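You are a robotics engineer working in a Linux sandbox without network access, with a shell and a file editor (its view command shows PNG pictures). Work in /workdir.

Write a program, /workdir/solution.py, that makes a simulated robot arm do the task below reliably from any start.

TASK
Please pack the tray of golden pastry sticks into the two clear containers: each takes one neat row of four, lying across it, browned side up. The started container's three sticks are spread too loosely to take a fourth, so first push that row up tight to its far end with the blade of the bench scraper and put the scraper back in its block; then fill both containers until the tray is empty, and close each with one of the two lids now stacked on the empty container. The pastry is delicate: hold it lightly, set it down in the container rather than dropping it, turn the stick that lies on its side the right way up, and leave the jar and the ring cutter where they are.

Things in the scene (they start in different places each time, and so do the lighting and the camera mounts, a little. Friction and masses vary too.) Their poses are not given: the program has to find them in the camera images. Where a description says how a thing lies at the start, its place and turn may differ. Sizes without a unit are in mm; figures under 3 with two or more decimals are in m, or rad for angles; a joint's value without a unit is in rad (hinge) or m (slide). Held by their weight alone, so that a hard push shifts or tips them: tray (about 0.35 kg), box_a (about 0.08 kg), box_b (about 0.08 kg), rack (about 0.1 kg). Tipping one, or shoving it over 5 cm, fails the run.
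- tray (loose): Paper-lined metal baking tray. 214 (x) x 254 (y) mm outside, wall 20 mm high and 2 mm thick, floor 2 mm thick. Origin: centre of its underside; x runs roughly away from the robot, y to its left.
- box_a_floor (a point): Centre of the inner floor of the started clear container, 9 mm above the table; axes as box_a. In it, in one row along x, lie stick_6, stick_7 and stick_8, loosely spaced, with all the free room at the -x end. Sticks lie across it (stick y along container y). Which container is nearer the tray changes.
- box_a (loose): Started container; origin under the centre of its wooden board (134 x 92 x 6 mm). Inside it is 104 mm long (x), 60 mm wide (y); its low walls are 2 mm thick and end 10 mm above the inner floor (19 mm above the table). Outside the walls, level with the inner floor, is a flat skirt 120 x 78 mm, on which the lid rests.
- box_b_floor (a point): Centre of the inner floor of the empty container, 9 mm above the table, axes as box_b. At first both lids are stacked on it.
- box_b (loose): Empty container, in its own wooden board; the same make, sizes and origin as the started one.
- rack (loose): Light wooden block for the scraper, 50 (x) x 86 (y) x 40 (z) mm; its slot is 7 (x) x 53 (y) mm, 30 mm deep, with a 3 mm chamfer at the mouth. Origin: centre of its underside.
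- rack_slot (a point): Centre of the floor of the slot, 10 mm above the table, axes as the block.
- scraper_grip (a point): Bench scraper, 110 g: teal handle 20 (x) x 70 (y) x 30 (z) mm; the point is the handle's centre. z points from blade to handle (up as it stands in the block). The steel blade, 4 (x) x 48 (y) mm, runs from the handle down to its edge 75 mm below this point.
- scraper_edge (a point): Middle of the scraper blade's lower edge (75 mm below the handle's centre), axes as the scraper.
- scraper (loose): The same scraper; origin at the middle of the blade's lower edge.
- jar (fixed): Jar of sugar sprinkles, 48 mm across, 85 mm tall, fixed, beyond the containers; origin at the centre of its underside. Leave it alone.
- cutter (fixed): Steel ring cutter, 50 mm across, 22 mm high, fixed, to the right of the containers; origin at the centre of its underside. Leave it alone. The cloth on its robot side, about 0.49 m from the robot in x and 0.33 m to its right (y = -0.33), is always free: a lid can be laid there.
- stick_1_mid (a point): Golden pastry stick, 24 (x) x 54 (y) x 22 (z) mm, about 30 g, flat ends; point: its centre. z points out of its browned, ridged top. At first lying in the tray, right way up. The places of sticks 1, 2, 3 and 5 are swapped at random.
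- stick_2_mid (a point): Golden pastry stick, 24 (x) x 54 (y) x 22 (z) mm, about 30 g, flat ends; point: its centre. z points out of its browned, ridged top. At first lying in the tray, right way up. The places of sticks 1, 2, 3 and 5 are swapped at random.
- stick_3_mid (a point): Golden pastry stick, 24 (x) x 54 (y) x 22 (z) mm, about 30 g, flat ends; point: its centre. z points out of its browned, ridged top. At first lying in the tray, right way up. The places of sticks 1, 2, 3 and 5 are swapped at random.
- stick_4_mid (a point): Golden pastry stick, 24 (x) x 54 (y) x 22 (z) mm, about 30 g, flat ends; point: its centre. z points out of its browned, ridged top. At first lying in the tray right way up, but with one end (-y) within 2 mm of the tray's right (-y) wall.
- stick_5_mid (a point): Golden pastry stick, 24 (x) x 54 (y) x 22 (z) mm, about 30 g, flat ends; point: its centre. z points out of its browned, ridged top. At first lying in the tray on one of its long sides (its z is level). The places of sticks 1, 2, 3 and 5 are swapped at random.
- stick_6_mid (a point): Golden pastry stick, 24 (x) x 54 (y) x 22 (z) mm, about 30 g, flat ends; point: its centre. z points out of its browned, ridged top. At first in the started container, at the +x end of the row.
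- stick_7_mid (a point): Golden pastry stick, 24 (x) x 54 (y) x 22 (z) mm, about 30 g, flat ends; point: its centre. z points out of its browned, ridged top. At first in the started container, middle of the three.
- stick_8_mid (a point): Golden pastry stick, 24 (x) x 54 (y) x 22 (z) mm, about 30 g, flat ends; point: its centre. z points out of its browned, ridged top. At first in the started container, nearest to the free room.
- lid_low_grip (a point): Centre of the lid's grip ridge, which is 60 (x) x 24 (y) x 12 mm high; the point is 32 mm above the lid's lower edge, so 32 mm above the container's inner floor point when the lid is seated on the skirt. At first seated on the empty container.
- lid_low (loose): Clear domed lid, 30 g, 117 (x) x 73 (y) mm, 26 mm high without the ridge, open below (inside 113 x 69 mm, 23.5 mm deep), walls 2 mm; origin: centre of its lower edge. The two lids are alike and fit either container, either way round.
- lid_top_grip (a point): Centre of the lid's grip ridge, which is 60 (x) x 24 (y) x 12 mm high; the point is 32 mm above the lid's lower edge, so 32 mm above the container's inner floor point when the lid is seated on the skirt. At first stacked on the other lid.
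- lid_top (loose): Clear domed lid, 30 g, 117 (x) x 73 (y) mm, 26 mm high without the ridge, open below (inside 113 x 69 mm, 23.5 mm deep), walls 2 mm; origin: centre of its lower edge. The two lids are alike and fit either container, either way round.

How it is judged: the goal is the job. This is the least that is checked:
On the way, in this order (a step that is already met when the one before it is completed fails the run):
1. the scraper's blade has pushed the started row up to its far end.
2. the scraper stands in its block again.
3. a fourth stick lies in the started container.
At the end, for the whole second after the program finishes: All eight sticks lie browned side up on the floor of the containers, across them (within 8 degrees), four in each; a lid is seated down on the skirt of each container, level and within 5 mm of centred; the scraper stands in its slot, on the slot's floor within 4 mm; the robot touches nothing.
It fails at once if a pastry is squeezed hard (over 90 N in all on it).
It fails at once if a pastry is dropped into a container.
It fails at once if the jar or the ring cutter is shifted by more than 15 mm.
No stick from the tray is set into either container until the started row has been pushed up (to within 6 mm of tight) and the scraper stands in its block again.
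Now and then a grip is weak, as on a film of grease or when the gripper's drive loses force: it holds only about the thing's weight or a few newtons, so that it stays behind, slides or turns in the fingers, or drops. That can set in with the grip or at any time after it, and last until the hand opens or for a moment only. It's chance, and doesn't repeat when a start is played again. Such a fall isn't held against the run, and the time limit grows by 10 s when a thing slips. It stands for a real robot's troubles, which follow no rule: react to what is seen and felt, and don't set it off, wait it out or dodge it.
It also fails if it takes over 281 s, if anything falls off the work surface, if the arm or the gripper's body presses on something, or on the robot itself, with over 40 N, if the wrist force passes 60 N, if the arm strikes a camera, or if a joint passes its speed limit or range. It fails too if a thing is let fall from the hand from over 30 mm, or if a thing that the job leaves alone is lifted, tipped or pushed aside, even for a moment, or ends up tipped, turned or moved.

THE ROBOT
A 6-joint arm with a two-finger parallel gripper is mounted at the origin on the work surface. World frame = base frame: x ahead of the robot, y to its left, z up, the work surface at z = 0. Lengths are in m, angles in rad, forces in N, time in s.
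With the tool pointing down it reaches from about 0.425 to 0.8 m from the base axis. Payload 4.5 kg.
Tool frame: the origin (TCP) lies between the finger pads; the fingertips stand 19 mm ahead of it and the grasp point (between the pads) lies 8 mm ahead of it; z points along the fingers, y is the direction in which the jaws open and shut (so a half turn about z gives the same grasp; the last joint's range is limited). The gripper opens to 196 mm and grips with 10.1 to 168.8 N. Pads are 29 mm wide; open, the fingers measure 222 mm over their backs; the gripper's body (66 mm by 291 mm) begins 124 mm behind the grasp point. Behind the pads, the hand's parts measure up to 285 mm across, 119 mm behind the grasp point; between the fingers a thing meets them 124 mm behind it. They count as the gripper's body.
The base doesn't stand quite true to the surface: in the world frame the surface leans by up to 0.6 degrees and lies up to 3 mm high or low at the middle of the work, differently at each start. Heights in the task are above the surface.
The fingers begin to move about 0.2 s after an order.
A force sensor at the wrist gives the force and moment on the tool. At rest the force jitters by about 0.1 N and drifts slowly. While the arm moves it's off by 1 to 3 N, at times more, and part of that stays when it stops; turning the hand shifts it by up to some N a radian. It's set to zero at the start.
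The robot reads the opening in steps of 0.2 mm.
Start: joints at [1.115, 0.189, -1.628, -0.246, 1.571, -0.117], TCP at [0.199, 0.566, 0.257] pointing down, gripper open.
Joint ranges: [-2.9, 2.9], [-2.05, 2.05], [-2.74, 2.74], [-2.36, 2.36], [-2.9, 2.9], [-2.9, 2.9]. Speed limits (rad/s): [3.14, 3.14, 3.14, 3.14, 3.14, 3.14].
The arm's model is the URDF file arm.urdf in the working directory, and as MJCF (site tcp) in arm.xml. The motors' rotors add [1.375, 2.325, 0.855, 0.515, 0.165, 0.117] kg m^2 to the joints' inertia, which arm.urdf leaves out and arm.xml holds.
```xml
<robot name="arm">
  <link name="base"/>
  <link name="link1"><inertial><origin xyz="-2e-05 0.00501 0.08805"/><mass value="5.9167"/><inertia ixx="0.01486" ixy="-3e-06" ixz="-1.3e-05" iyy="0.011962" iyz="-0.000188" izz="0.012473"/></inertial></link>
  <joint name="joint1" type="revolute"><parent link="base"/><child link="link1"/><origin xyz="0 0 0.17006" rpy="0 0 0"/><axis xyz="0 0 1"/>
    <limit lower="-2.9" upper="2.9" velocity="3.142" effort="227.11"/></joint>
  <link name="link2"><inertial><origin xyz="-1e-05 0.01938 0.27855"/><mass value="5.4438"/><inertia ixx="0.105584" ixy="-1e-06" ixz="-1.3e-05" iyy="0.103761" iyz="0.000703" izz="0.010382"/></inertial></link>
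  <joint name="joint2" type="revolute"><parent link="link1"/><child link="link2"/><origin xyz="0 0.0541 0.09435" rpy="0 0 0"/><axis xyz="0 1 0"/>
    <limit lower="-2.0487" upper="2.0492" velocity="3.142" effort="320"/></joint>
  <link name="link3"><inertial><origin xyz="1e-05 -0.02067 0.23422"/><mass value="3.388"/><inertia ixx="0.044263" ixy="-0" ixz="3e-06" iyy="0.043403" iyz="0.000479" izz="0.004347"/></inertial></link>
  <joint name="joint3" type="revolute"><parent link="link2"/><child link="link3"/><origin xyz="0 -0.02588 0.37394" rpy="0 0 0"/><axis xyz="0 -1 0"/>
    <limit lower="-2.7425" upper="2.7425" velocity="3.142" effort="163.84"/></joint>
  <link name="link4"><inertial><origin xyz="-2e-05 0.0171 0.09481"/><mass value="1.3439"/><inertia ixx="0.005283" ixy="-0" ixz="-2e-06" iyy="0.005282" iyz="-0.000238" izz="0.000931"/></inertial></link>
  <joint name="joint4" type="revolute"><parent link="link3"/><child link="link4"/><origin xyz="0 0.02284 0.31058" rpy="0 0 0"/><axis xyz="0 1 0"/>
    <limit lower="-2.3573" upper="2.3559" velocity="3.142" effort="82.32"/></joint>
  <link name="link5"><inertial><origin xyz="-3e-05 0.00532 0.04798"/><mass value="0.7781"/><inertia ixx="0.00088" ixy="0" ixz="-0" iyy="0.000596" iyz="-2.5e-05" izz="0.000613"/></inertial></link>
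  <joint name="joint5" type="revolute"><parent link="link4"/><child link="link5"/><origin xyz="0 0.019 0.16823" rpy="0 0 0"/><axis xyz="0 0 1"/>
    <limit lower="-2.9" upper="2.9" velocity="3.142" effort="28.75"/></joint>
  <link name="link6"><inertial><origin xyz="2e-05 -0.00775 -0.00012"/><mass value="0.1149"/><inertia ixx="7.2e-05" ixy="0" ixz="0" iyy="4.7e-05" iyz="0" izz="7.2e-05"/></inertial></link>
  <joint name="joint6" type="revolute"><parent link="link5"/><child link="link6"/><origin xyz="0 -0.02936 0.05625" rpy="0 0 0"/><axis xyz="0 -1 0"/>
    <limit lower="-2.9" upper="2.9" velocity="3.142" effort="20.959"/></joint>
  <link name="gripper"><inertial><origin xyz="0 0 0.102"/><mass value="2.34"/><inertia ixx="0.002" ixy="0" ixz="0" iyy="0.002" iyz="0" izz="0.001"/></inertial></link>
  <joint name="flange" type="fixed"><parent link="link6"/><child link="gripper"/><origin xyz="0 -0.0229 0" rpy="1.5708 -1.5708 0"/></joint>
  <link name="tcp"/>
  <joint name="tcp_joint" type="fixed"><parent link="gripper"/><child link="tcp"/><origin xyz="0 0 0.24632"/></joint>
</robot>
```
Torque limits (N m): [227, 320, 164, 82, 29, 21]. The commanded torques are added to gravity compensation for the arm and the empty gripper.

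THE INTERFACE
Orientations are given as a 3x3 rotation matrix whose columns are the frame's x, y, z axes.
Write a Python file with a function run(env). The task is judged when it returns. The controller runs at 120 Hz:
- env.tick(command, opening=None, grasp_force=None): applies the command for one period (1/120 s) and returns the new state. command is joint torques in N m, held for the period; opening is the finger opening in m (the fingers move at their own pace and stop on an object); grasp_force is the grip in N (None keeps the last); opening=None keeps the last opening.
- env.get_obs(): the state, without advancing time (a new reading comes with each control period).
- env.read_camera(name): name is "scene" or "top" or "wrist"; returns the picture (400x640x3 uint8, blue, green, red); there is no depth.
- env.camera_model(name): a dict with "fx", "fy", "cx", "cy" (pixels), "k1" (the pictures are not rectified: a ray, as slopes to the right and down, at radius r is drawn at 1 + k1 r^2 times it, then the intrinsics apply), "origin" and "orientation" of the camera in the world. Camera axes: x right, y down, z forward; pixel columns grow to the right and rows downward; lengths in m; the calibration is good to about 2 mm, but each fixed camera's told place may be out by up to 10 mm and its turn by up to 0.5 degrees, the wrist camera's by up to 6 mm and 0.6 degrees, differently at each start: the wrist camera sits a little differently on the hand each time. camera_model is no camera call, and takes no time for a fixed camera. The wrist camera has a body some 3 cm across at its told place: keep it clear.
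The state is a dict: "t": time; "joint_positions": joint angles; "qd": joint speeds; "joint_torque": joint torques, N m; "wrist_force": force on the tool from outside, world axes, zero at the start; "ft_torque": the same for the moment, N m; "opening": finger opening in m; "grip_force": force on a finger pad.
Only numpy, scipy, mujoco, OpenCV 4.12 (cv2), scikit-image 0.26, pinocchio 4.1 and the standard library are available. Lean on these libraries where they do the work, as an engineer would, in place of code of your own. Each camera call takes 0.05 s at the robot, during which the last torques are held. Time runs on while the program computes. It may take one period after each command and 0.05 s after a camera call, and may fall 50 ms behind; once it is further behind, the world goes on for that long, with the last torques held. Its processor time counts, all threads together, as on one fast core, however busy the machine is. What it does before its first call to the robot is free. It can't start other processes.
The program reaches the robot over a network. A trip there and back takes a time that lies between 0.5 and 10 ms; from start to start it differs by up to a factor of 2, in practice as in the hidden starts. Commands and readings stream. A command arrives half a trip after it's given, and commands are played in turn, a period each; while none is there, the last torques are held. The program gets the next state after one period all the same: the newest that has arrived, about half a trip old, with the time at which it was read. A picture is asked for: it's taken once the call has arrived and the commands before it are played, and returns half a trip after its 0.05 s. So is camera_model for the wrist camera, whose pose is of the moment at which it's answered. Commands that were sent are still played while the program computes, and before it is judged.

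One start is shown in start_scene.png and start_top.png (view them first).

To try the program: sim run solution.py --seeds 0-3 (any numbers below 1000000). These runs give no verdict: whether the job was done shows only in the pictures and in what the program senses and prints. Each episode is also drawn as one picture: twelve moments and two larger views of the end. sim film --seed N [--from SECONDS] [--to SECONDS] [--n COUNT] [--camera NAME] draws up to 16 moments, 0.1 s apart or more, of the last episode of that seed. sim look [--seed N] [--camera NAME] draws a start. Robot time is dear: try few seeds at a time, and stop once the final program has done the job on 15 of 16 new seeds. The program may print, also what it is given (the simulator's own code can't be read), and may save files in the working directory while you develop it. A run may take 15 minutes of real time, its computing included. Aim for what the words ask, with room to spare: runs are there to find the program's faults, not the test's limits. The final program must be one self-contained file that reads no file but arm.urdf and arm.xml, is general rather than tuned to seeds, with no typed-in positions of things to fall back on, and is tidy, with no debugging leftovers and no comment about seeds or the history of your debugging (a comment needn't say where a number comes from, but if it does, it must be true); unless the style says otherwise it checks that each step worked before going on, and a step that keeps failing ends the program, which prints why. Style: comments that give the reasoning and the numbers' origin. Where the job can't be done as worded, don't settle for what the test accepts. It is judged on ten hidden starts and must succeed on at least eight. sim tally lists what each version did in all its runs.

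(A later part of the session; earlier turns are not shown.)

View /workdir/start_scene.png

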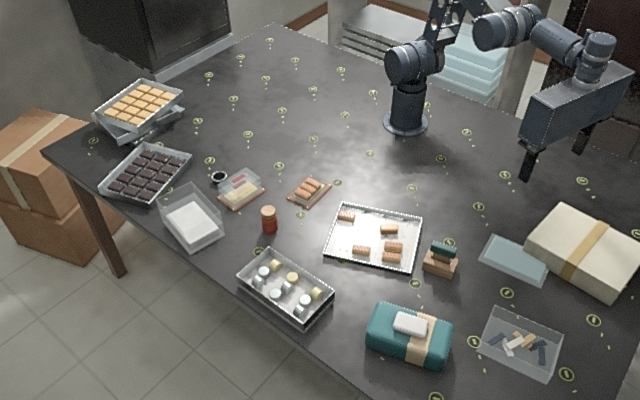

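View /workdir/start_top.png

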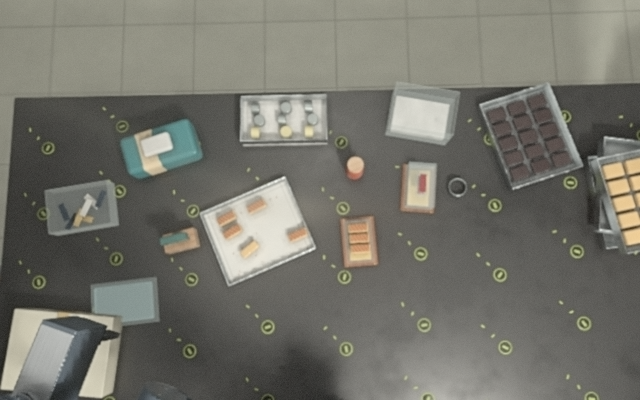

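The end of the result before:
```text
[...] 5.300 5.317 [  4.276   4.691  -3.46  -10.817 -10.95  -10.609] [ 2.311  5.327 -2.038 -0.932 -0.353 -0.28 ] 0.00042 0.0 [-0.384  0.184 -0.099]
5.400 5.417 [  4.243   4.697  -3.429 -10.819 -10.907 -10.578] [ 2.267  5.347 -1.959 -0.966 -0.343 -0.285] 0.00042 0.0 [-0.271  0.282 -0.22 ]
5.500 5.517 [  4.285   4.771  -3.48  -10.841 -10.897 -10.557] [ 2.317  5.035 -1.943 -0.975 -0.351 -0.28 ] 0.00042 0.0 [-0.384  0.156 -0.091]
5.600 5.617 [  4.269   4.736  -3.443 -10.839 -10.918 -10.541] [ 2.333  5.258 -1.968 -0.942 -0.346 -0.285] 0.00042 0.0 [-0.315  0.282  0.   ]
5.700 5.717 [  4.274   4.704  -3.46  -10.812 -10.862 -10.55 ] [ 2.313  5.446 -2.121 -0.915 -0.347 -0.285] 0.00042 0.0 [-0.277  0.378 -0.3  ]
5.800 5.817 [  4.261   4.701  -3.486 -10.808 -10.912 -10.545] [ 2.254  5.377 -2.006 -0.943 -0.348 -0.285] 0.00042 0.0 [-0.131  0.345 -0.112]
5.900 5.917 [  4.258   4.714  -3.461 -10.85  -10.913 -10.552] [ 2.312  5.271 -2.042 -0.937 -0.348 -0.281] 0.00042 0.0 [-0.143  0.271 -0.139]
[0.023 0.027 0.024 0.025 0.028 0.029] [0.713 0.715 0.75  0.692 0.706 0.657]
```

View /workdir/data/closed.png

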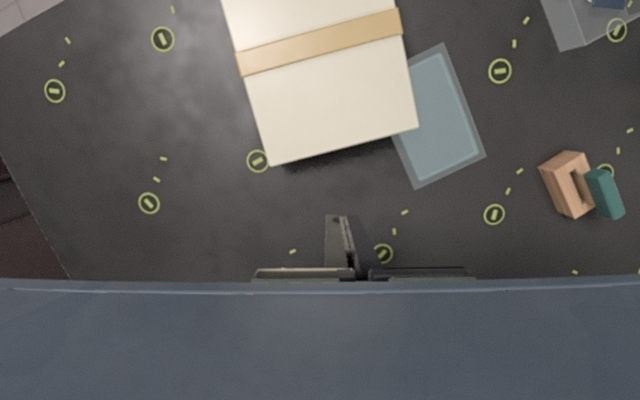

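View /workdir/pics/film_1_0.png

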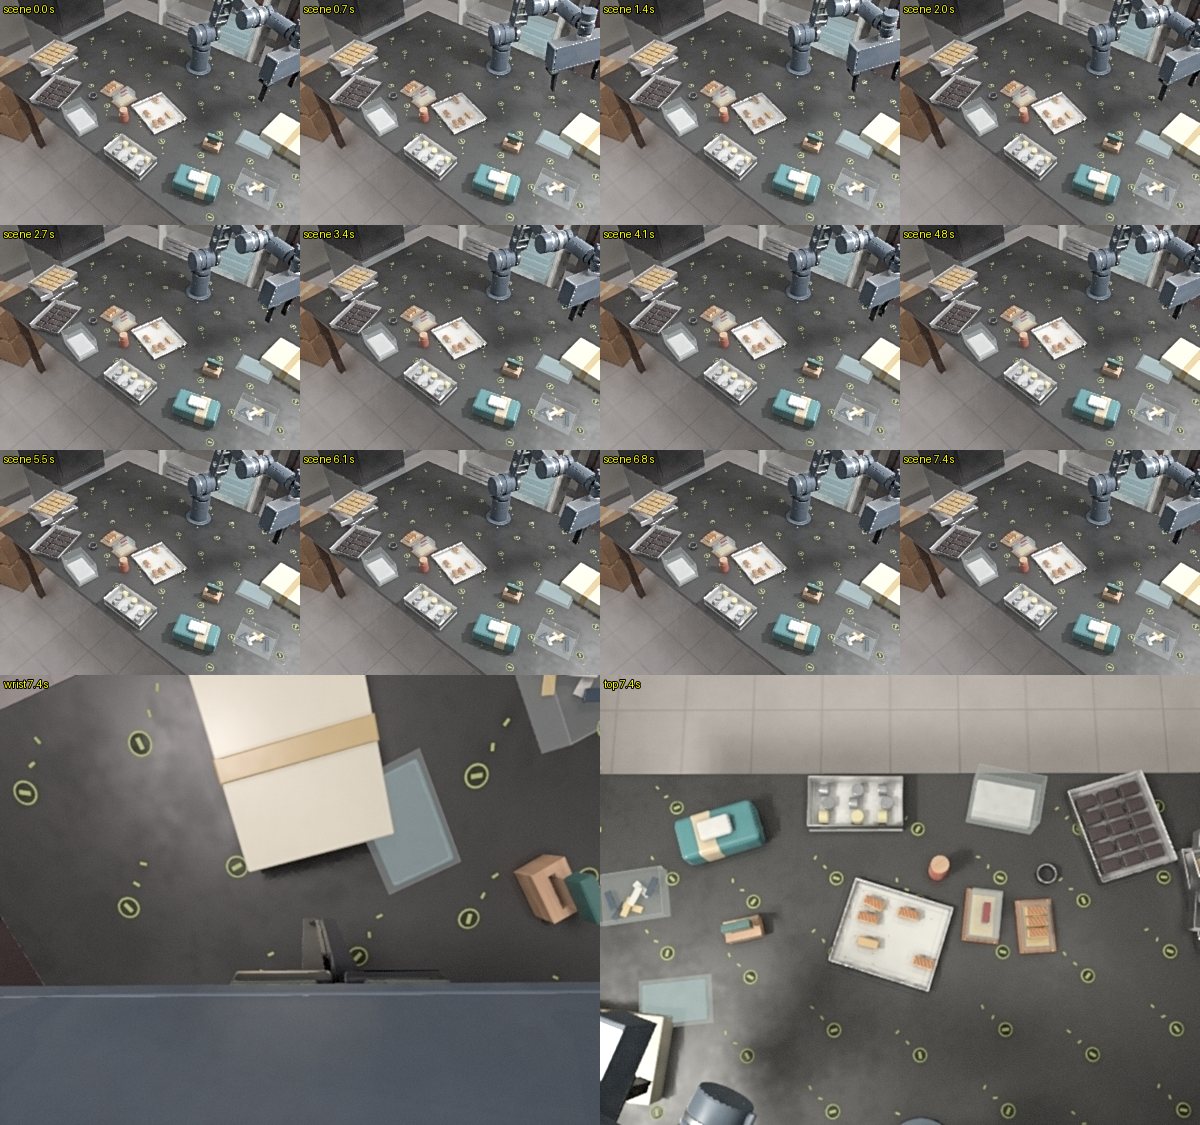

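```bash
cd /workdir; cat > dev/id.py <<'EOF'
import pickle,numpy as np, pinocchio as pin
np.set_printoptions(precision=3,suppress=True,linewidth=200)
m=pin.buildModelFromUrdf('arm.urdf'); m.armature[:]=[1.375,2.325,.855,.515,.165,.117]; d=m.createData()
L=pickle.load(open('data/p0.pkl','rb'))
q=np.array([l[4]['joint_positions'] for l in L]);v=np.array([l[4]['qd'] for l in L]);tau=np.array([l[3] for l in L]);jt=np.array([l[4]['joint_torque'] for l in L])
g=np.array([pin.computeGeneralizedGravity(m,d,x).copy() for x in q])
print(np.c_[tau[:10,:3],(jt-g)[:10,:3],v[:10,:3]])
m.gravity.setZero()
a=np.gradient(v,1/120,axis=0)
dyn=np.array([pin.rnea(m,d,*x).copy() for x in zip(q,v,a)])
from scipy.ndimage import uniform_filter1d as U
for s in range(0,5):
    r=U(np.roll(tau,s,0)-dyn,5,axis=0)
    out=[]
    for j in range(6):
        k=(abs(v[:,j])>.012)&(np.arange(len(v))>6)
        A=np.c_[np.sign(v[k,j]),v[k,j],np.ones(k.sum()),U(dyn,5,axis=0)[k,j]]
        c=np.linalg.lstsq(A,r[k,j],rcond=None)[0]; out.append((*c,np.std(r[k,j]-A@c)))
    print(s);print(np.array(out).T)
EOF
python3 dev/id.py
```

```text
[[-2.948 -3.239  1.781 -0.07  -0.177 -0.03  -0.001 -0.     0.001]
 [-3.524 -3.994  2.1   -2.874 -3.421  1.751 -0.002 -0.    -0.   ]
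 [-4.074 -4.881  2.577 -3.394 -4.177  2.067 -0.003 -0.001 -0.   ]
 [-4.744 -5.536  2.939 -3.762 -5.057  2.454 -0.008  0.001  0.004]
 [-5.101 -6.629  3.289 -4.29  -5.719  2.81  -0.015  0.     0.006]
 [-5.22  -7.448  3.598 -4.573 -6.814  3.112 -0.021  0.001  0.009]
 [-5.418 -8.464  3.93  -4.587 -7.339  3.393 -0.029 -0.003  0.014]
 [-5.603 -8.814  3.935 -4.72  -8.302  3.761 -0.036 -0.008  0.019]
 [-5.739 -8.959  3.938 -4.864 -8.572  3.761 -0.045 -0.011  0.021]
 [-5.65  -9.604  4.233 -4.915 -8.524  3.654 -0.053 -0.017  0.027]]
0
[[ 2.297  5.263  2.01   0.952  0.348  0.283]
 [ 2.554  2.514  1.218  0.578  0.173  0.145]
 [ 0.002 -0.003 -0.001 -0.001  0.003 -0.   ]
 [ 0.044  0.004  0.005 -0.049  0.152  0.126]
 [ 0.074  0.154  0.075  0.026  0.009  0.004]]
1
[[ 2.296  5.251  2.006  0.934  0.343  0.279]
 [ 2.819  3.142  1.521  0.674  0.201  0.174]
 [-0.001 -0.003 -0.    -0.     0.002 -0.   ]
 [ 0.037  0.002 -0.001 -0.083  0.134  0.115]
 [ 0.077  0.168  0.094  0.033  0.008  0.003]]
2
[[ 2.295  5.209  1.996  0.909  0.336  0.274]
 [ 3.083  3.971  1.858  0.797  0.238  0.206]
 [-0.003 -0.005  0.002  0.001  0.002 -0.   ]
 [ 0.026 -0.004 -0.01  -0.126  0.098  0.096]
 [ 0.093  0.189  0.112  0.047  0.012  0.007]]
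3
[[ 2.287  5.125  1.978  0.876  0.326  0.268]
 [ 3.369  5.07   2.248  0.95   0.285  0.246]
 [-0.005 -0.008  0.004  0.002  0.001 -0.   ]
 [ 0.011 -0.015 -0.022 -0.178  0.04   0.069]
 [ 0.137  0.233  0.137  0.068  0.02   0.012]]
4
[[ 2.272  4.997  1.949  0.838  0.314  0.259]
 [ 3.678  6.445  2.702  1.128  0.341  0.293]
 [-0.009 -0.013  0.006  0.004 -0.     0.   ]
 [-0.008 -0.033 -0.042 -0.264 -0.048  0.034]
 [ 0.202  0.346  0.198  0.097  0.03   0.018]]
```

```bash
cd /workdir; ls dev data; cat > dev/arm_part.py <<'EOF'
import numpy as np, pinocchio as pin, cv2
from scipy.spatial.transform import Rotation
DT=1/120
COULOMB=np.array([2.3,5.2,2.0,.94,.345,.28]); VISCOUS=np.array([2.7,3.0,1.4,.65,.2,.17])
def pose(p,yaw=0,tilt=0):
    T=np.eye(4); T[:3,3]=p
    T[:3,:3]=Rotation.from_euler('ZYX',[yaw,tilt,np.pi]).as_matrix(); return T
class Arm:
    KP,KD,KI=400.,32.,1500.
    def __init__(s,env):
        s.env=env; s.m=pin.buildModelFromUrdf('arm.urdf'); s.m.armature[:]=[1.375,2.325,.855,.515,.165,.117]; s.m.gravity.setZero(); s.d=s.m.createData(); s.f=s.m.getFrameId('tcp')
        s.obs=env.get_obs(); s.q=np.array(s.obs['joint_positions']); s.v=np.zeros(6); s.I=np.zeros(6)
        s.hist=[(s.q,s.v)]*3; s.op=None; s.gf=None; s.fr=COULOMB.copy(); s.log=[]
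    def fk(s,q):
        pin.framesForwardKinematics(s.m,s.d,q); return s.d.oMf[s.f].homogeneous.copy()
    def ik(s,T,q,n=30):
        q=q.copy()
        for _ in range(n):
            C=s.fk(q); e=np.r_[T[:3,3]-C[:3,3],pin.log3(T[:3,:3]@C[:3,:3].T)]
            if e@e<1e-14: break
            J=pin.computeFrameJacobian(s.m,s.d,q,s.f,pin.LOCAL_WORLD_ALIGNED)
            dq=J.T@np.linalg.solve(J@J.T+1e-6*np.eye(6),e); q+=dq/max(1,abs(dq).max()/.3)
        return q
    def step(s,qn):
        v=(qn-s.q)/DT; a=(v-s.v)/DT; s.q,s.v=qn,v
        s.hist=s.hist[1:]+[(qn,v)]
        qr,vr=s.hist[0]
        q=np.array(s.obs['joint_positions']); e=qr-q; ev=vr-s.obs['qd']
        dead=e-np.clip(e,-6e-5,6e-5)
        M=pin.crba(s.m,s.d,q); M=np.triu(M)+np.triu(M,1).T
        s.I=np.clip(s.I+np.diag(M)*s.KI*dead*DT*.0+M@(s.KI*dead)*DT,-3*COULOMB,3*COULOMB)
        mv=np.tanh(v/.004)
        s.fr=np.clip(s.fr+DT*mv*(M@(600*e))*(abs(v)>.02),.4*COULOMB,1.8*COULOMB)
        tau=pin.rnea(s.m,s.d,q,v,a+s.KP*e+s.KD*ev)+s.I+VISCOUS*v+s.fr*np.clip(mv+.8*np.tanh(dead/4e-4)*(1-abs(mv)),-1,1)
        s.obs=s.env.tick(tau,s.op,s.gf); s.tau=tau
        s.log.append((s.obs['t'],qr,q,tau,s.obs['wrist_force'],s.obs['opening'],s.obs['grip_force']))
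    def wait(s,t):
        for _ in range(int(t/DT)): s.step(s.q)
    def move(s,T,dur):
        A=s.fk(s.q); w=pin.log3(T[:3,:3]@A[:3,:3].T); n=int(dur/DT)
        for i in range(1,n+1):
            u=i/n; u=u**3*(10-15*u+6*u*u); X=np.eye(4); X[:3,3]=A[:3,3]+u*(T[:3,3]-A[:3,3]); X[:3,:3]=pin.exp3(w*u)@A[:3,:3]
            s.step(s.ik(X,s.q,3))
EOF
cat > dev/fake.py <<'EOF'
import mujoco,numpy as np
class Fake:
    def __init__(s,trip=.01,fs=1.0,seed=0):
        s.m=mujoco.MjModel.from_xml_path('arm.xml'); s.m.opt.timestep=1/960; s.m.opt.gravity[:]=0
        s.m.dof_frictionloss[:]=fs*np.array([2.3,5.2,2.0,.94,.345,.28]); s.m.dof_damping[:]=[2.7,3.0,1.4,.65,.2,.17]
        s.m.dof_solimp[:,:2]=.9999; s.m.dof_solref[:,0]=.003
        s.d=mujoco.MjData(s.m); s.d.qpos[:]=[1.115,.189,-1.628,-.246,1.571,-.117]; s.n=int(round(trip*960)); s.buf=[np.zeros(6)]*s.n; s.r=np.random.default_rng(seed); s.f=np.zeros(6)
    def get_obs(s):
        return dict(t=s.d.time,joint_positions=s.d.qpos+s.r.normal(0,2.5e-5,6),qd=s.d.qvel+s.r.normal(0,7e-4,6),wrist_force=np.zeros(3),ft_torque=np.zeros(3),opening=.1,grip_force=0)
    def tick(s,tau,opening=None,grasp_force=None):
        for i in range(8):
            s.buf.append(tau.copy()); s.f+=.4*(s.buf.pop(0)-s.f); s.d.qfrc_applied[:]=s.f; mujoco.mj_step(s.m,s.d)
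        return s.get_obs()
EOF
cat > dev/tune.py <<'EOF'
import sys; sys.path.insert(0,'dev')
from arm_part import *; from fake import Fake
np.set_printoptions(precision=2,suppress=True,linewidth=200)
for g in [(400,32,1500),(500,34,2500),(300,28,1000)]:
 for trip,fs in [(.001,1),(.008,1),(.017,1),(.008,.7),(.008,1.3),(.017,.7)]:
    Arm.KP,Arm.KD,Arm.KI=g
    a=Arm(Fake(trip,fs)); out=[]
    for p,y,t,d in [((.55,0,.15),0,0,2),((.6,-.1,.1),1.5,0,1.5),((.6,-.1,.03),1.5,0,.8),((.603,-.1,.03),1.5,0,.4),((.603,-.1,.025),1.5,0,.5),((.5,.1,.1),0,.7,1.6)]:
        T=pose(p,y,t); n=len(a.log); a.move(T,d); a.wait(.15)
        e=[np.linalg.norm(a.fk(l[1])[:3,3]-a.fk(l[2])[:3,3])*1000 for l in a.log[n:]]
        a.wait(.6); e2=[np.linalg.norm(a.fk(l[1])[:3,3]-a.fk(l[2])[:3,3])*1000 for l in a.log[-60:]]
        out+=[max(e),e[-1],max(e2)]
    print(g,trip,fs,np.array(out))
a=Arm(Fake())
for r in [.4,.45,.5,.6,.7,.78]:
  for t in [-.8,0,.8]:
    q=a.ik(pose((r,0,.03),0,t),np.array([0,.4,-1.6,-.3,1.57,0]),100); print(r,t,q,np.abs(a.fk(q)-pose((r,0,.03),0,t)).max().round(4))
EOF
python3 dev/tune.py
```

```text
data:
closed.png
p0.pkl

dev:
id.py
p0.py
(400, 32, 1500) 0.001 1 [0.24 0.21 0.25 0.25 0.12 0.18 0.3  0.13 0.16 0.47 0.32 0.3  0.37 0.13 0.15 0.48 0.13 0.15]
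(400, 32, 1500) 0.008 1 [0.28 0.25 0.29 0.29 0.13 0.19 0.3  0.09 0.15 0.51 0.32 0.26 0.23 0.12 0.15 0.57 0.16 0.18]
(400, 32, 1500) 0.017 1 [0.41 0.3  0.34 0.35 0.16 0.21 0.47 0.14 0.22 0.64 0.39 0.28 0.24 0.13 0.17 0.78 0.2  0.22]
(400, 32, 1500) 0.008 0.7 [0.44 0.25 0.29 0.29 0.12 0.17 0.27 0.07 0.14 0.25 0.17 0.22 0.43 0.12 0.15 0.45 0.16 0.18]
(400, 32, 1500) 0.008 1.3 [0.51 0.25 0.29 0.29 0.14 0.2  0.45 0.11 0.17 0.78 0.56 0.38 0.55 0.18 0.18 0.73 0.16 0.18]
(400, 32, 1500) 0.017 0.7 [0.52 0.3  0.34 0.34 0.14 0.2  0.32 0.13 0.22 0.42 0.28 0.25 0.37 0.1  0.12 0.64 0.2  0.22]
(500, 34, 2500) 0.001 1 [0.23 0.2  0.24 0.25 0.11 0.17 0.24 0.08 0.12 0.46 0.24 0.23 0.27 0.12 0.16 0.54 0.13 0.15]
(500, 34, 2500) 0.008 1 [0.25 0.22 0.27 0.32 0.12 0.17 0.27 0.07 0.14 0.54 0.26 0.23 0.19 0.13 0.16 0.59 0.15 0.17]
(500, 34, 2500) 0.017 1 [0.35 0.26 0.3  0.49 0.13 0.19 0.42 0.13 0.2  0.67 0.31 0.26 0.27 0.15 0.19 0.76 0.18 0.2 ]
(500, 34, 2500) 0.008 0.7 [0.39 0.22 0.27 0.34 0.11 0.16 0.24 0.07 0.14 0.26 0.18 0.2  0.34 0.08 0.1  0.41 0.15 0.17]
(500, 34, 2500) 0.008 1.3 [0.47 0.23 0.27 0.33 0.13 0.19 0.48 0.07 0.15 0.74 0.32 0.26 0.53 0.2  0.15 0.71 0.15 0.17]
(500, 34, 2500) 0.017 0.7 [0.49 0.26 0.3  0.49 0.13 0.18 0.27 0.13 0.21 0.44 0.24 0.21 0.32 0.09 0.11 0.54 0.18 0.2 ]
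(300, 28, 1000) 0.001 1 [0.28 0.22 0.26 0.27 0.13 0.18 0.37 0.17 0.2  0.57 0.42 0.38 0.47 0.14 0.15 0.51 0.13 0.15]
(300, 28, 1000) 0.008 1 [0.32 0.28 0.32 0.32 0.14 0.2  0.39 0.12 0.18 0.61 0.44 0.33 0.3  0.13 0.15 0.66 0.17 0.19]
(300, 28, 1000) 0.017 1 [0.48 0.35 0.38 0.38 0.17 0.23 0.58 0.19 0.27 0.74 0.62 0.42 0.32 0.14 0.17 0.92 0.22 0.24]
(300, 28, 1000) 0.008 0.7 [0.48 0.28 0.32 0.32 0.14 0.19 0.31 0.1  0.15 0.32 0.22 0.25 0.44 0.16 0.19 0.61 0.17 0.19]
(300, 28, 1000) 0.008 1.3 [0.63 0.28 0.32 0.32 0.15 0.21 0.48 0.12 0.18 0.81 0.74 0.69 0.57 0.17 0.2  0.81 0.17 0.19]
(300, 28, 1000) 0.017 0.7 [0.55 0.35 0.39 0.35 0.17 0.22 0.49 0.17 0.25 0.52 0.38 0.29 0.35 0.11 0.14 0.84 0.22 0.25]
0.4 -0.8 [-0.39  2.11 -2.64 -3.94  1.84 -0.28] 0.0
0.4 0 [-0.18  0.24 -2.64 -1.3   1.57 -0.18] 0.0
0.4 0.8 [-0.11  0.57 -1.63  0.17  1.49 -0.08] 0.0
0.45 -0.8 [-0.3   1.82 -2.59 -3.62  1.79 -0.21] 0.0
0.45 0 [-0.16  0.31 -2.48 -1.22  1.57 -0.16] 0.0
0.45 0.8 [-0.11  0.68 -1.42  0.27  1.5  -0.07] 0.0
0.5 -0.8 [-0.25  1.59 -2.51 -3.32  1.75 -0.17] 0.0
0.5 0 [-0.14  0.39 -2.32 -1.14  1.57 -0.14] 0.0
0.5 0.8 [-0.1   0.81 -1.18  0.38  1.5  -0.07] 0.0
0.6 -0.8 [-0.18  1.33 -2.29 -2.83  1.7  -0.13] 0.0
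0.6 0 [-0.12  0.55 -1.99 -0.96  1.57 -0.12] 0.0
0.6 0.8 [-0.09  1.17 -0.44  0.76  1.51 -0.06] 0.0
0.7 -0.8 [-0.14  1.24 -2.   -2.46  1.67 -0.1 ] 0.0
0.7 0 [-0.1   0.73 -1.61 -0.77  1.57 -0.1 ] 0.0
0.7 0.8 [-0.08  1.49  0.2   1.08  1.52 -0.05] 0.0839
0.78 -0.8 [-0.12  1.24 -1.73 -2.2   1.66 -0.09] 0.0
0.78 0 [-0.09  0.9  -1.25 -0.58  1.57 -0.09] 0.0
0.78 0.8 [-0.07  1.5   0.2   1.06  1.52 -0.05] 0.1612
```

```bash
cd /workdir; cat > dev/p1.py <<'EOF'
import sys,pickle,glob; sys.path.insert(0,'dev')
from arm_part import *
def run(env):
    Arm.KP,Arm.KD,Arm.KI=450,33,2000
    a=Arm(env); out=dict(views=[])
    a.wait(.1)
    for n in ['top','scene']:
        out[n]=(env.read_camera(n),env.camera_model(n)); a.wait(.05)
    c=env.camera_model('wrist'); out['wrist']=(c,a.fk(np.array(a.obs['joint_positions'])))
    for p,y,t,d in [((.5,.3,.16),0,0,1.6),((.52,.1,.14),0,0,1),((.52,.1,.08),0,0,.7),((.52,-.1,.14),0,0,1),((.55,-.17,.09),0,0,.8),((.55,-.25,.14),1.5,0,1.4),((.55,-.15,.14),1.5,.45,1),((.55,.0,.14),0,.4,1.4),((.55,.1,.14),-1.5,0,1.4),((.55,.0,.14),-1.5,.45,1),((.55,.0,.14),-1.5,-.45,1.4)]:
        a.move(pose(p,y,t),d); a.wait(.25)
        q=np.array(a.obs['joint_positions']); im=env.read_camera('wrist'); a.wait(.05)
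        out['views'].append((im,a.fk(q),a.fk(np.array(a.obs['joint_positions']))))
    out['log']=a.log
    pickle.dump(out,open('data/p1_%d.pkl'%len(glob.glob('data/p1_*')),'wb'))
EOF
time sim run dev/p1.py --seeds 0; python3 - <<'EOF'
import sys; sys.path.insert(0,'dev')
from arm_part import *; from fake import Fake
import pickle
np.set_printoptions(precision=2,suppress=True,linewidth=200)
D=pickle.load(open('data/p1_0.pkl','rb')); a=Arm(Fake())
e=np.array([np.linalg.norm(a.fk(l[1])[:3,3]-a.fk(l[2])[:3,3])*1000 for l in D['log']]); print(e[::15])
for im,A,B in D['views']: print(1000*(A-B)[:3,3])
v=[x[0] for x in D['views']]+[D['top'][0]]
cv2.imwrite('m.png',np.vstack([np.hstack([x[:290] for x in v[i:i+3]]) for i in range(0,12,3)]))
EOF
```

View /workdir/m.png

```text
seed 0: ran (18.31 s)
  peaks (forces smoothed over 0.04 s; joint_speed as a share of its limit): {'wrist_N': 2.93, 'joint_speed': 0.71}
seed 0 drawn, picture: /workdir/pics/film_2_0.png
1 run
[0.   0.08 0.14 0.12 0.13 0.05 0.15 0.16 0.24 0.19 0.2  0.14 0.11 0.1  0.22 0.24 0.29 0.29 0.24 0.11 0.12 0.31 0.34 0.27 0.09 0.22 0.25 0.26 0.32 0.3  0.31 0.28 0.22 0.13 0.13 0.11 0.23 0.12 0.17
 0.35 0.39 0.33 0.14 0.21 0.26 0.27 0.26 0.33 0.09 0.19 0.25 0.16 0.11 0.11 0.12 0.15 0.18 0.07 0.03 0.06 0.05 0.07 0.06 0.05 0.12 0.18 0.21 0.22 0.16 0.8  0.49 0.17 0.12 0.3  0.26 0.07 0.13 0.15
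 0.18 0.11 0.35 0.26 0.29 0.19 0.13 0.22 0.36 0.19 0.07 0.32 0.34 0.32 0.34 0.29 0.33 0.2  0.07 0.1  0.1  0.21 0.15 0.14 0.09 0.14 0.14 0.13 0.12 0.27 0.15 0.14 0.47 0.31 0.1  0.07 0.11 0.12 0.13
 0.16 0.15 0.07 0.06 0.06 0.19 0.13 0.06 0.11 0.07 0.14 0.07 0.15]
[0.03 0.   0.03]
[0.01 0.01 0.02]
[0.01 0.02 0.02]
[ 0.02 -0.01  0.01]
[-0.02  0.01 -0.01]
[-0.01  0.04 -0.04]
[-0.01 -0.06  0.03]
[ 0.01 -0.    0.04]
[ 0.   -0.01  0.02]
[-0.01 -0.01  0.01]
[0.01 0.02 0.02]

real	0m11.654s
user	0m0.017s
sys	0m0.007s
```

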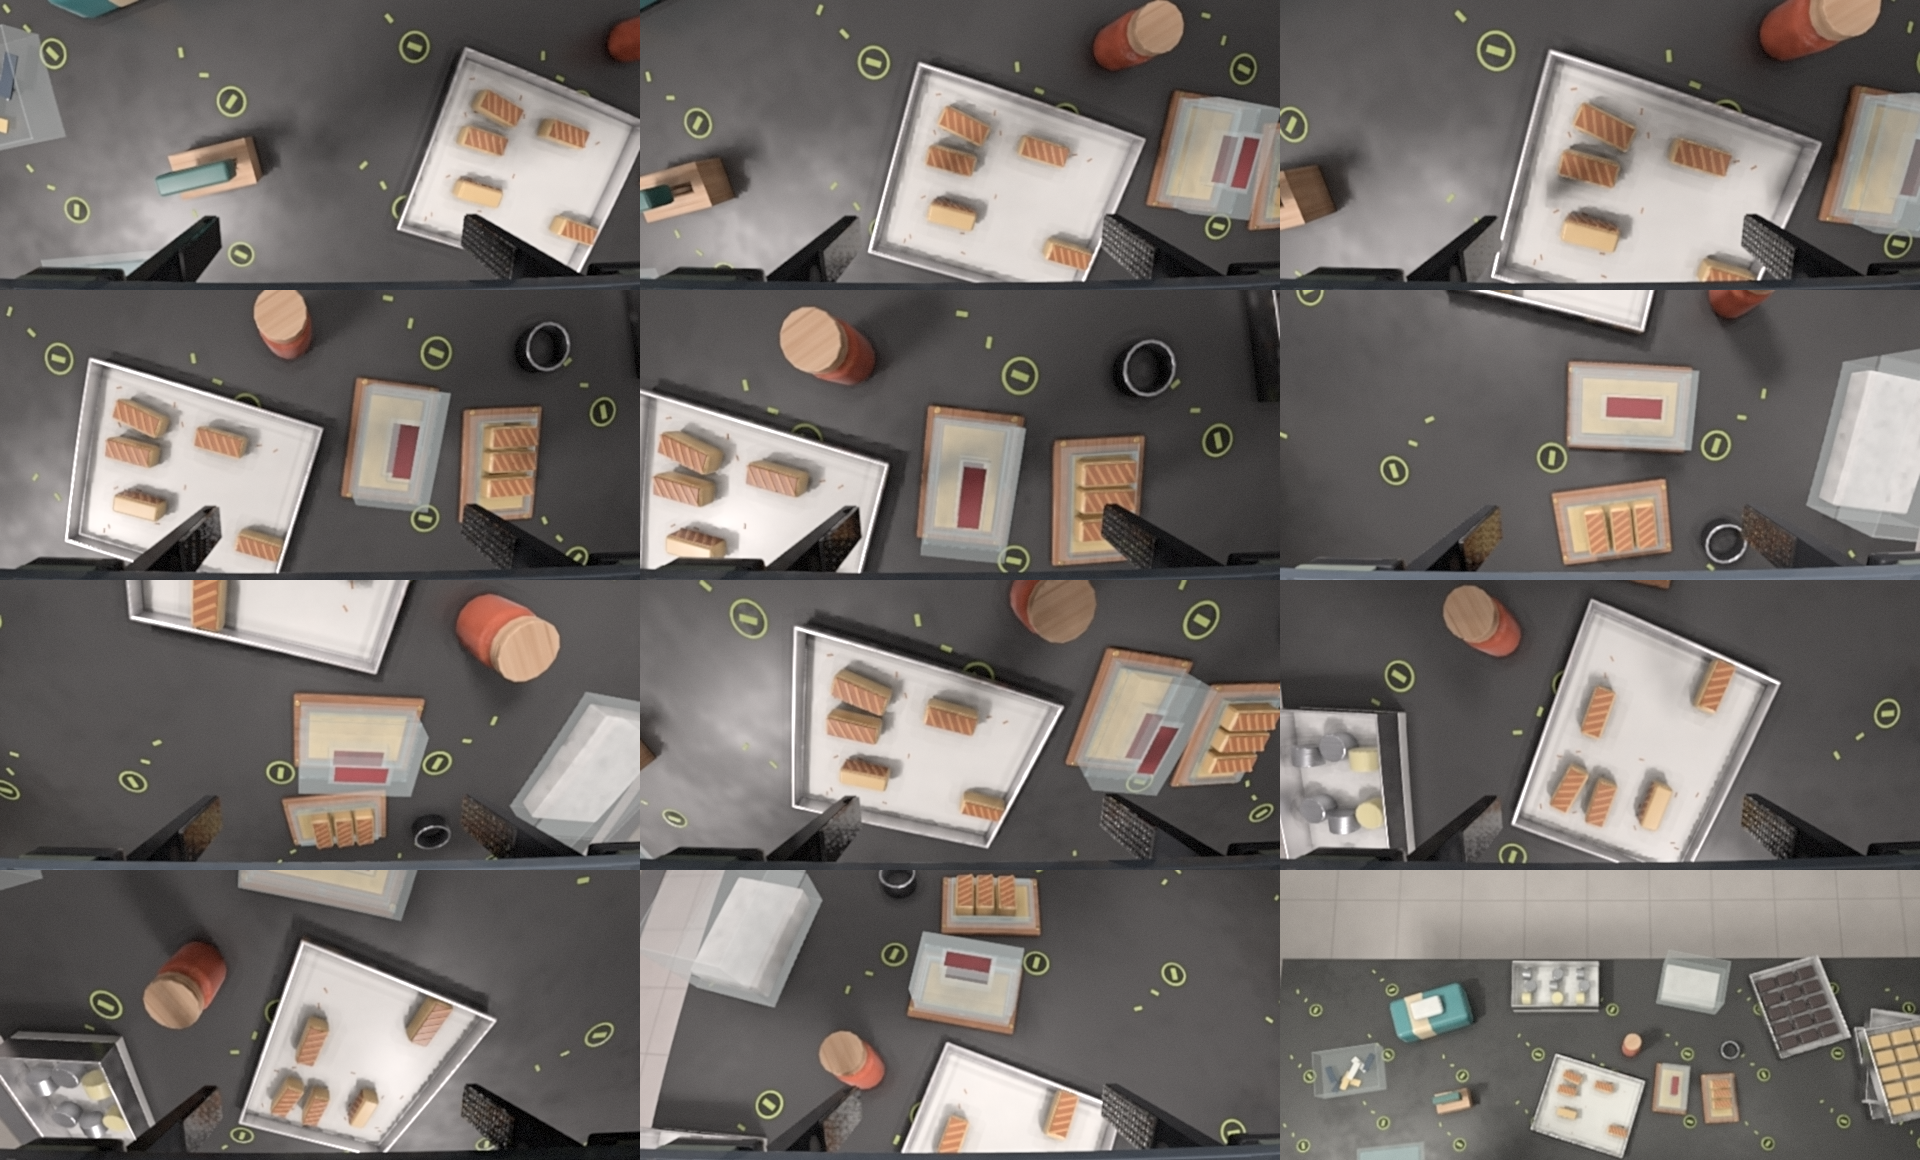

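```bash
cd /workdir; python3 - <<'EOF'
import pickle,cv2,numpy as np
D=pickle.load(open('data/p1_0.pkl','rb')); v=[x[0] for x in D['views']]
def c(i,x,y,w=200,h=170): return cv2.resize(v[i][y:y+h,x:x+w],None,fx=3.2,fy=3.2,interpolation=cv2.INTER_CUBIC)
cv2.imwrite('m.png',np.vstack([np.hstack([c(2,260,95),c(4,260,110),c(4,380,110)]),np.hstack([c(5,250,110),c(0,110,80),c(6,260,105)])]))
EOF
```

View /workdir/m.png

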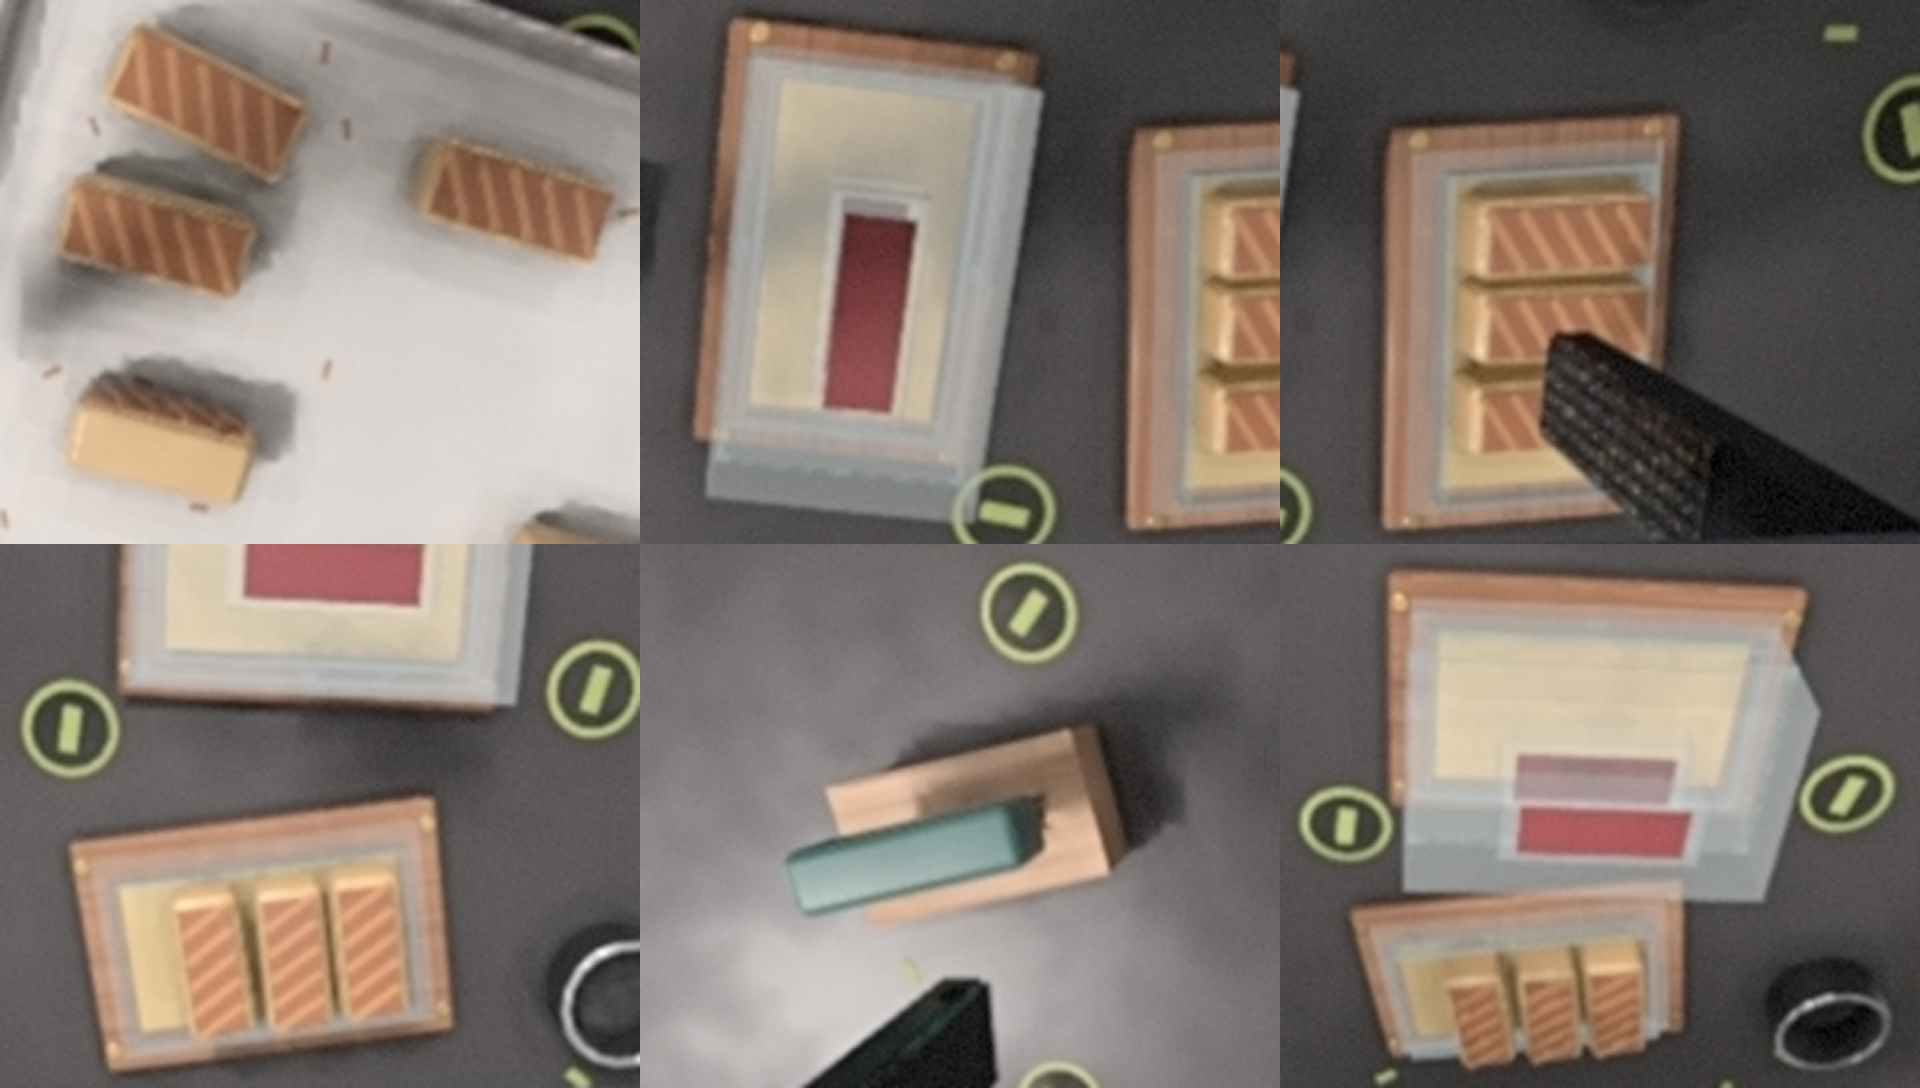

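```bash
cd /workdir; cat > dev/cal.py <<'EOF'
import pickle,cv2,numpy as np,sys,time
from scipy.spatial.transform import Rotation
from scipy.optimize import least_squares
np.set_printoptions(precision=2,suppress=True,linewidth=200)
D=pickle.load(open(sys.argv[1],'rb')); c,T0=D['wrist']
W=np.eye(4); W[:3,:3]=c['orientation']; W[:3,3]=c['origin']; X0=np.linalg.inv(T0)@W
def se3(x):
    T=np.eye(4); T[:3,3]=x[:3]; T[:3,:3]=Rotation.from_rotvec(x[3:6]).as_matrix(); return T
def rays(uv,k=np.zeros(4)):
    d=(uv-[c['cx']+k[1],c['cy']+k[2]])/(c['fx']*(1+k[0])); s=d.copy()
    for _ in range(6): s=d/(1+(c['k1']+k[3])*(s*s).sum(-1,keepdims=True))
    return np.concatenate([s,np.ones_like(s[...,:1])],-1)
def ground(C,uv,k=np.zeros(4)):
    r=rays(uv,k)@C[:3,:3].T; return C[:2,3]-r[...,:2]*C[2,3]/r[...,2:]
obs=[]; vis=[]
for i,(im,A,B) in enumerate(D['views']):
    f=im.astype(np.float32); b,g,r=cv2.split(f); green=g-b-np.maximum(0,r-g)*4
    m=((green>22)&(g>r)).astype(np.uint8); m[268:]=0; vis.append(m[:290]*255)
    cs,h=cv2.findContours(m,cv2.RETR_EXTERNAL,cv2.CHAIN_APPROX_NONE)
    C=A@X0
    for k in cs:
        if len(k)<30: continue
        k=k[:,0].astype(float); P=ground(C,k); p=np.linalg.lstsq(np.c_[2*P,np.ones(len(P))],(P*P).sum(1),rcond=None)[0]; d=np.linalg.norm(P-p[:2],axis=1)
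        if d.std()>.0009 or not .012<d.mean()<.025: continue
        (ex,ey),_,_=cv2.fitEllipse(k.astype(np.float32))
        k=k[np.linspace(0,len(k)-1,32).astype(int)]
        pts=np.array([ex,ey])+(k-[ex,ey])[:,None]*np.linspace(.66,1.2,20)[None,:,None]
        v=cv2.remap(g-b,pts[...,0].astype(np.float32),pts[...,1].astype(np.float32),cv2.INTER_LINEAR)
        w=np.maximum(v-.4*v.max(1,keepdims=True),0); uv=(pts*w[...,None]).sum(1)/w.sum(1)[:,None]
        obs.append((i,uv,p[:2])); 
cv2.imwrite('m.png',np.vstack([np.hstack(vis[i:i+3]) for i in range(0,9,3)]))
cent=[];idx=[]
for i,uv,p in obs:
    d=[np.linalg.norm(p-q) for q in cent]
    if d and min(d)<.035: idx.append(int(np.argmin(d)))
    else: idx.append(len(cent)); cent.append(p)
idx=np.array(idx); print(len(obs),np.bincount(idx),[o[0] for o in obs])
def centre(P):
    p=np.linalg.lstsq(np.c_[2*P,np.ones(len(P))],(P*P).sum(1),rcond=None)[0]; return np.r_[p[:2],np.sqrt(p[2]+p[:2]@p[:2])]
for free in (0,1):
    def res(x,show=False):
        X=X0@se3(x[:6]); Tb=np.linalg.inv(se3([.55,0,x[6],x[7],x[8],0])); k=x[9:]*free
        P=np.array([centre(ground(Tb@D['views'][i][1]@X,uv,k)) for i,uv,_ in obs])
        M=np.array([P[idx==j].mean(0) for j in range(len(cent))])
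        if show: print(P[:,2]*1000)
        return np.r_[(P-M[idx])[:,:2].ravel()/.00015,x/np.array([.004]*3+[.007]*3+[.003,.007,.007,.01,3,3,.01])]
    s=least_squares(res,np.zeros(13),x_scale=np.array([.004]*3+[.007]*3+[.003,.007,.007,.01,3,3,.01])); sd=np.sqrt(np.diag(np.linalg.inv(s.jac.T@s.jac)))
    sc=np.array([1000]*10+[1,1,1000])
    print(s.x*sc,'\n',sd*sc,'\nrms mm',s.fun[:-13].std()*.15); print(res(s.x,1)[:-13]*.15)
EOF
python3 dev/cal.py data/p1_0.pkl
```

```text
28 [1 1 2 5 7 2 3 3 1 3] [0, 0, 0, 0, 1, 1, 1, 2, 3, 3, 3, 4, 4, 5, 5, 5, 6, 6, 6, 7, 7, 8, 8, 9, 10, 10, 10, 10]
[-3.17 -2.63  0.81  1.82  8.16  5.55  2.46  5.88 -0.36  0.    0.    0.    0.  ] 
 [ 0.19  0.4   0.2   1.    0.39  0.36  0.16  0.57  0.87 10.    3.    3.   10.  ] 
rms mm 0.030223518907933303
[15.01 15.17 15.41 15.5  15.39 15.36 15.54 15.65 15.27 15.52 15.49 15.44 15.59 15.43 15.43 15.47 15.35 15.44 15.46 15.58 15.62 15.28 15.38 15.4  15.29 15.37 15.28 15.26]
[ 0.    0.    0.    0.   -0.03 -0.    0.02  0.02  0.03  0.    0.03 -0.   -0.01 -0.03  0.04 -0.04  0.03 -0.02  0.02 -0.02  0.04 -0.07 -0.03  0.02  0.03 -0.01 -0.06  0.02 -0.03 -0.02 -0.02  0.02  0.03
  0.01  0.03 -0.    0.02  0.01 -0.08  0.   -0.06  0.07  0.    0.    0.02  0.02 -0.02 -0.03  0.    0.01  0.04 -0.03  0.01  0.03 -0.02  0.05]
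[-3.15 -2.71  0.9   2.13  8.17  5.56  2.47  5.89 -0.34 -0.27  0.02 -0.16  0.11] 
 [0.43 0.51 0.71 1.72 0.68 0.38 0.17 0.62 0.89 2.06 0.5  0.67 0.6 ] 
rms mm 0.02921668113153756
[15.01 15.17 15.41 15.5  15.39 15.35 15.54 15.65 15.27 15.52 15.5  15.43 15.59 15.43 15.43 15.47 15.35 15.45 15.46 15.58 15.62 15.27 15.38 15.4  15.29 15.37 15.28 15.27]
[ 0.    0.    0.    0.   -0.03  0.    0.02  0.01  0.03 -0.    0.02 -0.   -0.01 -0.02  0.05 -0.04  0.02 -0.03  0.01 -0.01  0.05 -0.07 -0.02  0.03  0.04 -0.01 -0.06  0.01 -0.03 -0.02 -0.02  0.03  0.03
  0.01  0.03 -0.    0.01  0.01 -0.08  0.01 -0.06  0.06  0.    0.    0.03  0.02 -0.03 -0.03 -0.    0.01  0.03 -0.02  0.    0.02 -0.01  0.04]
```

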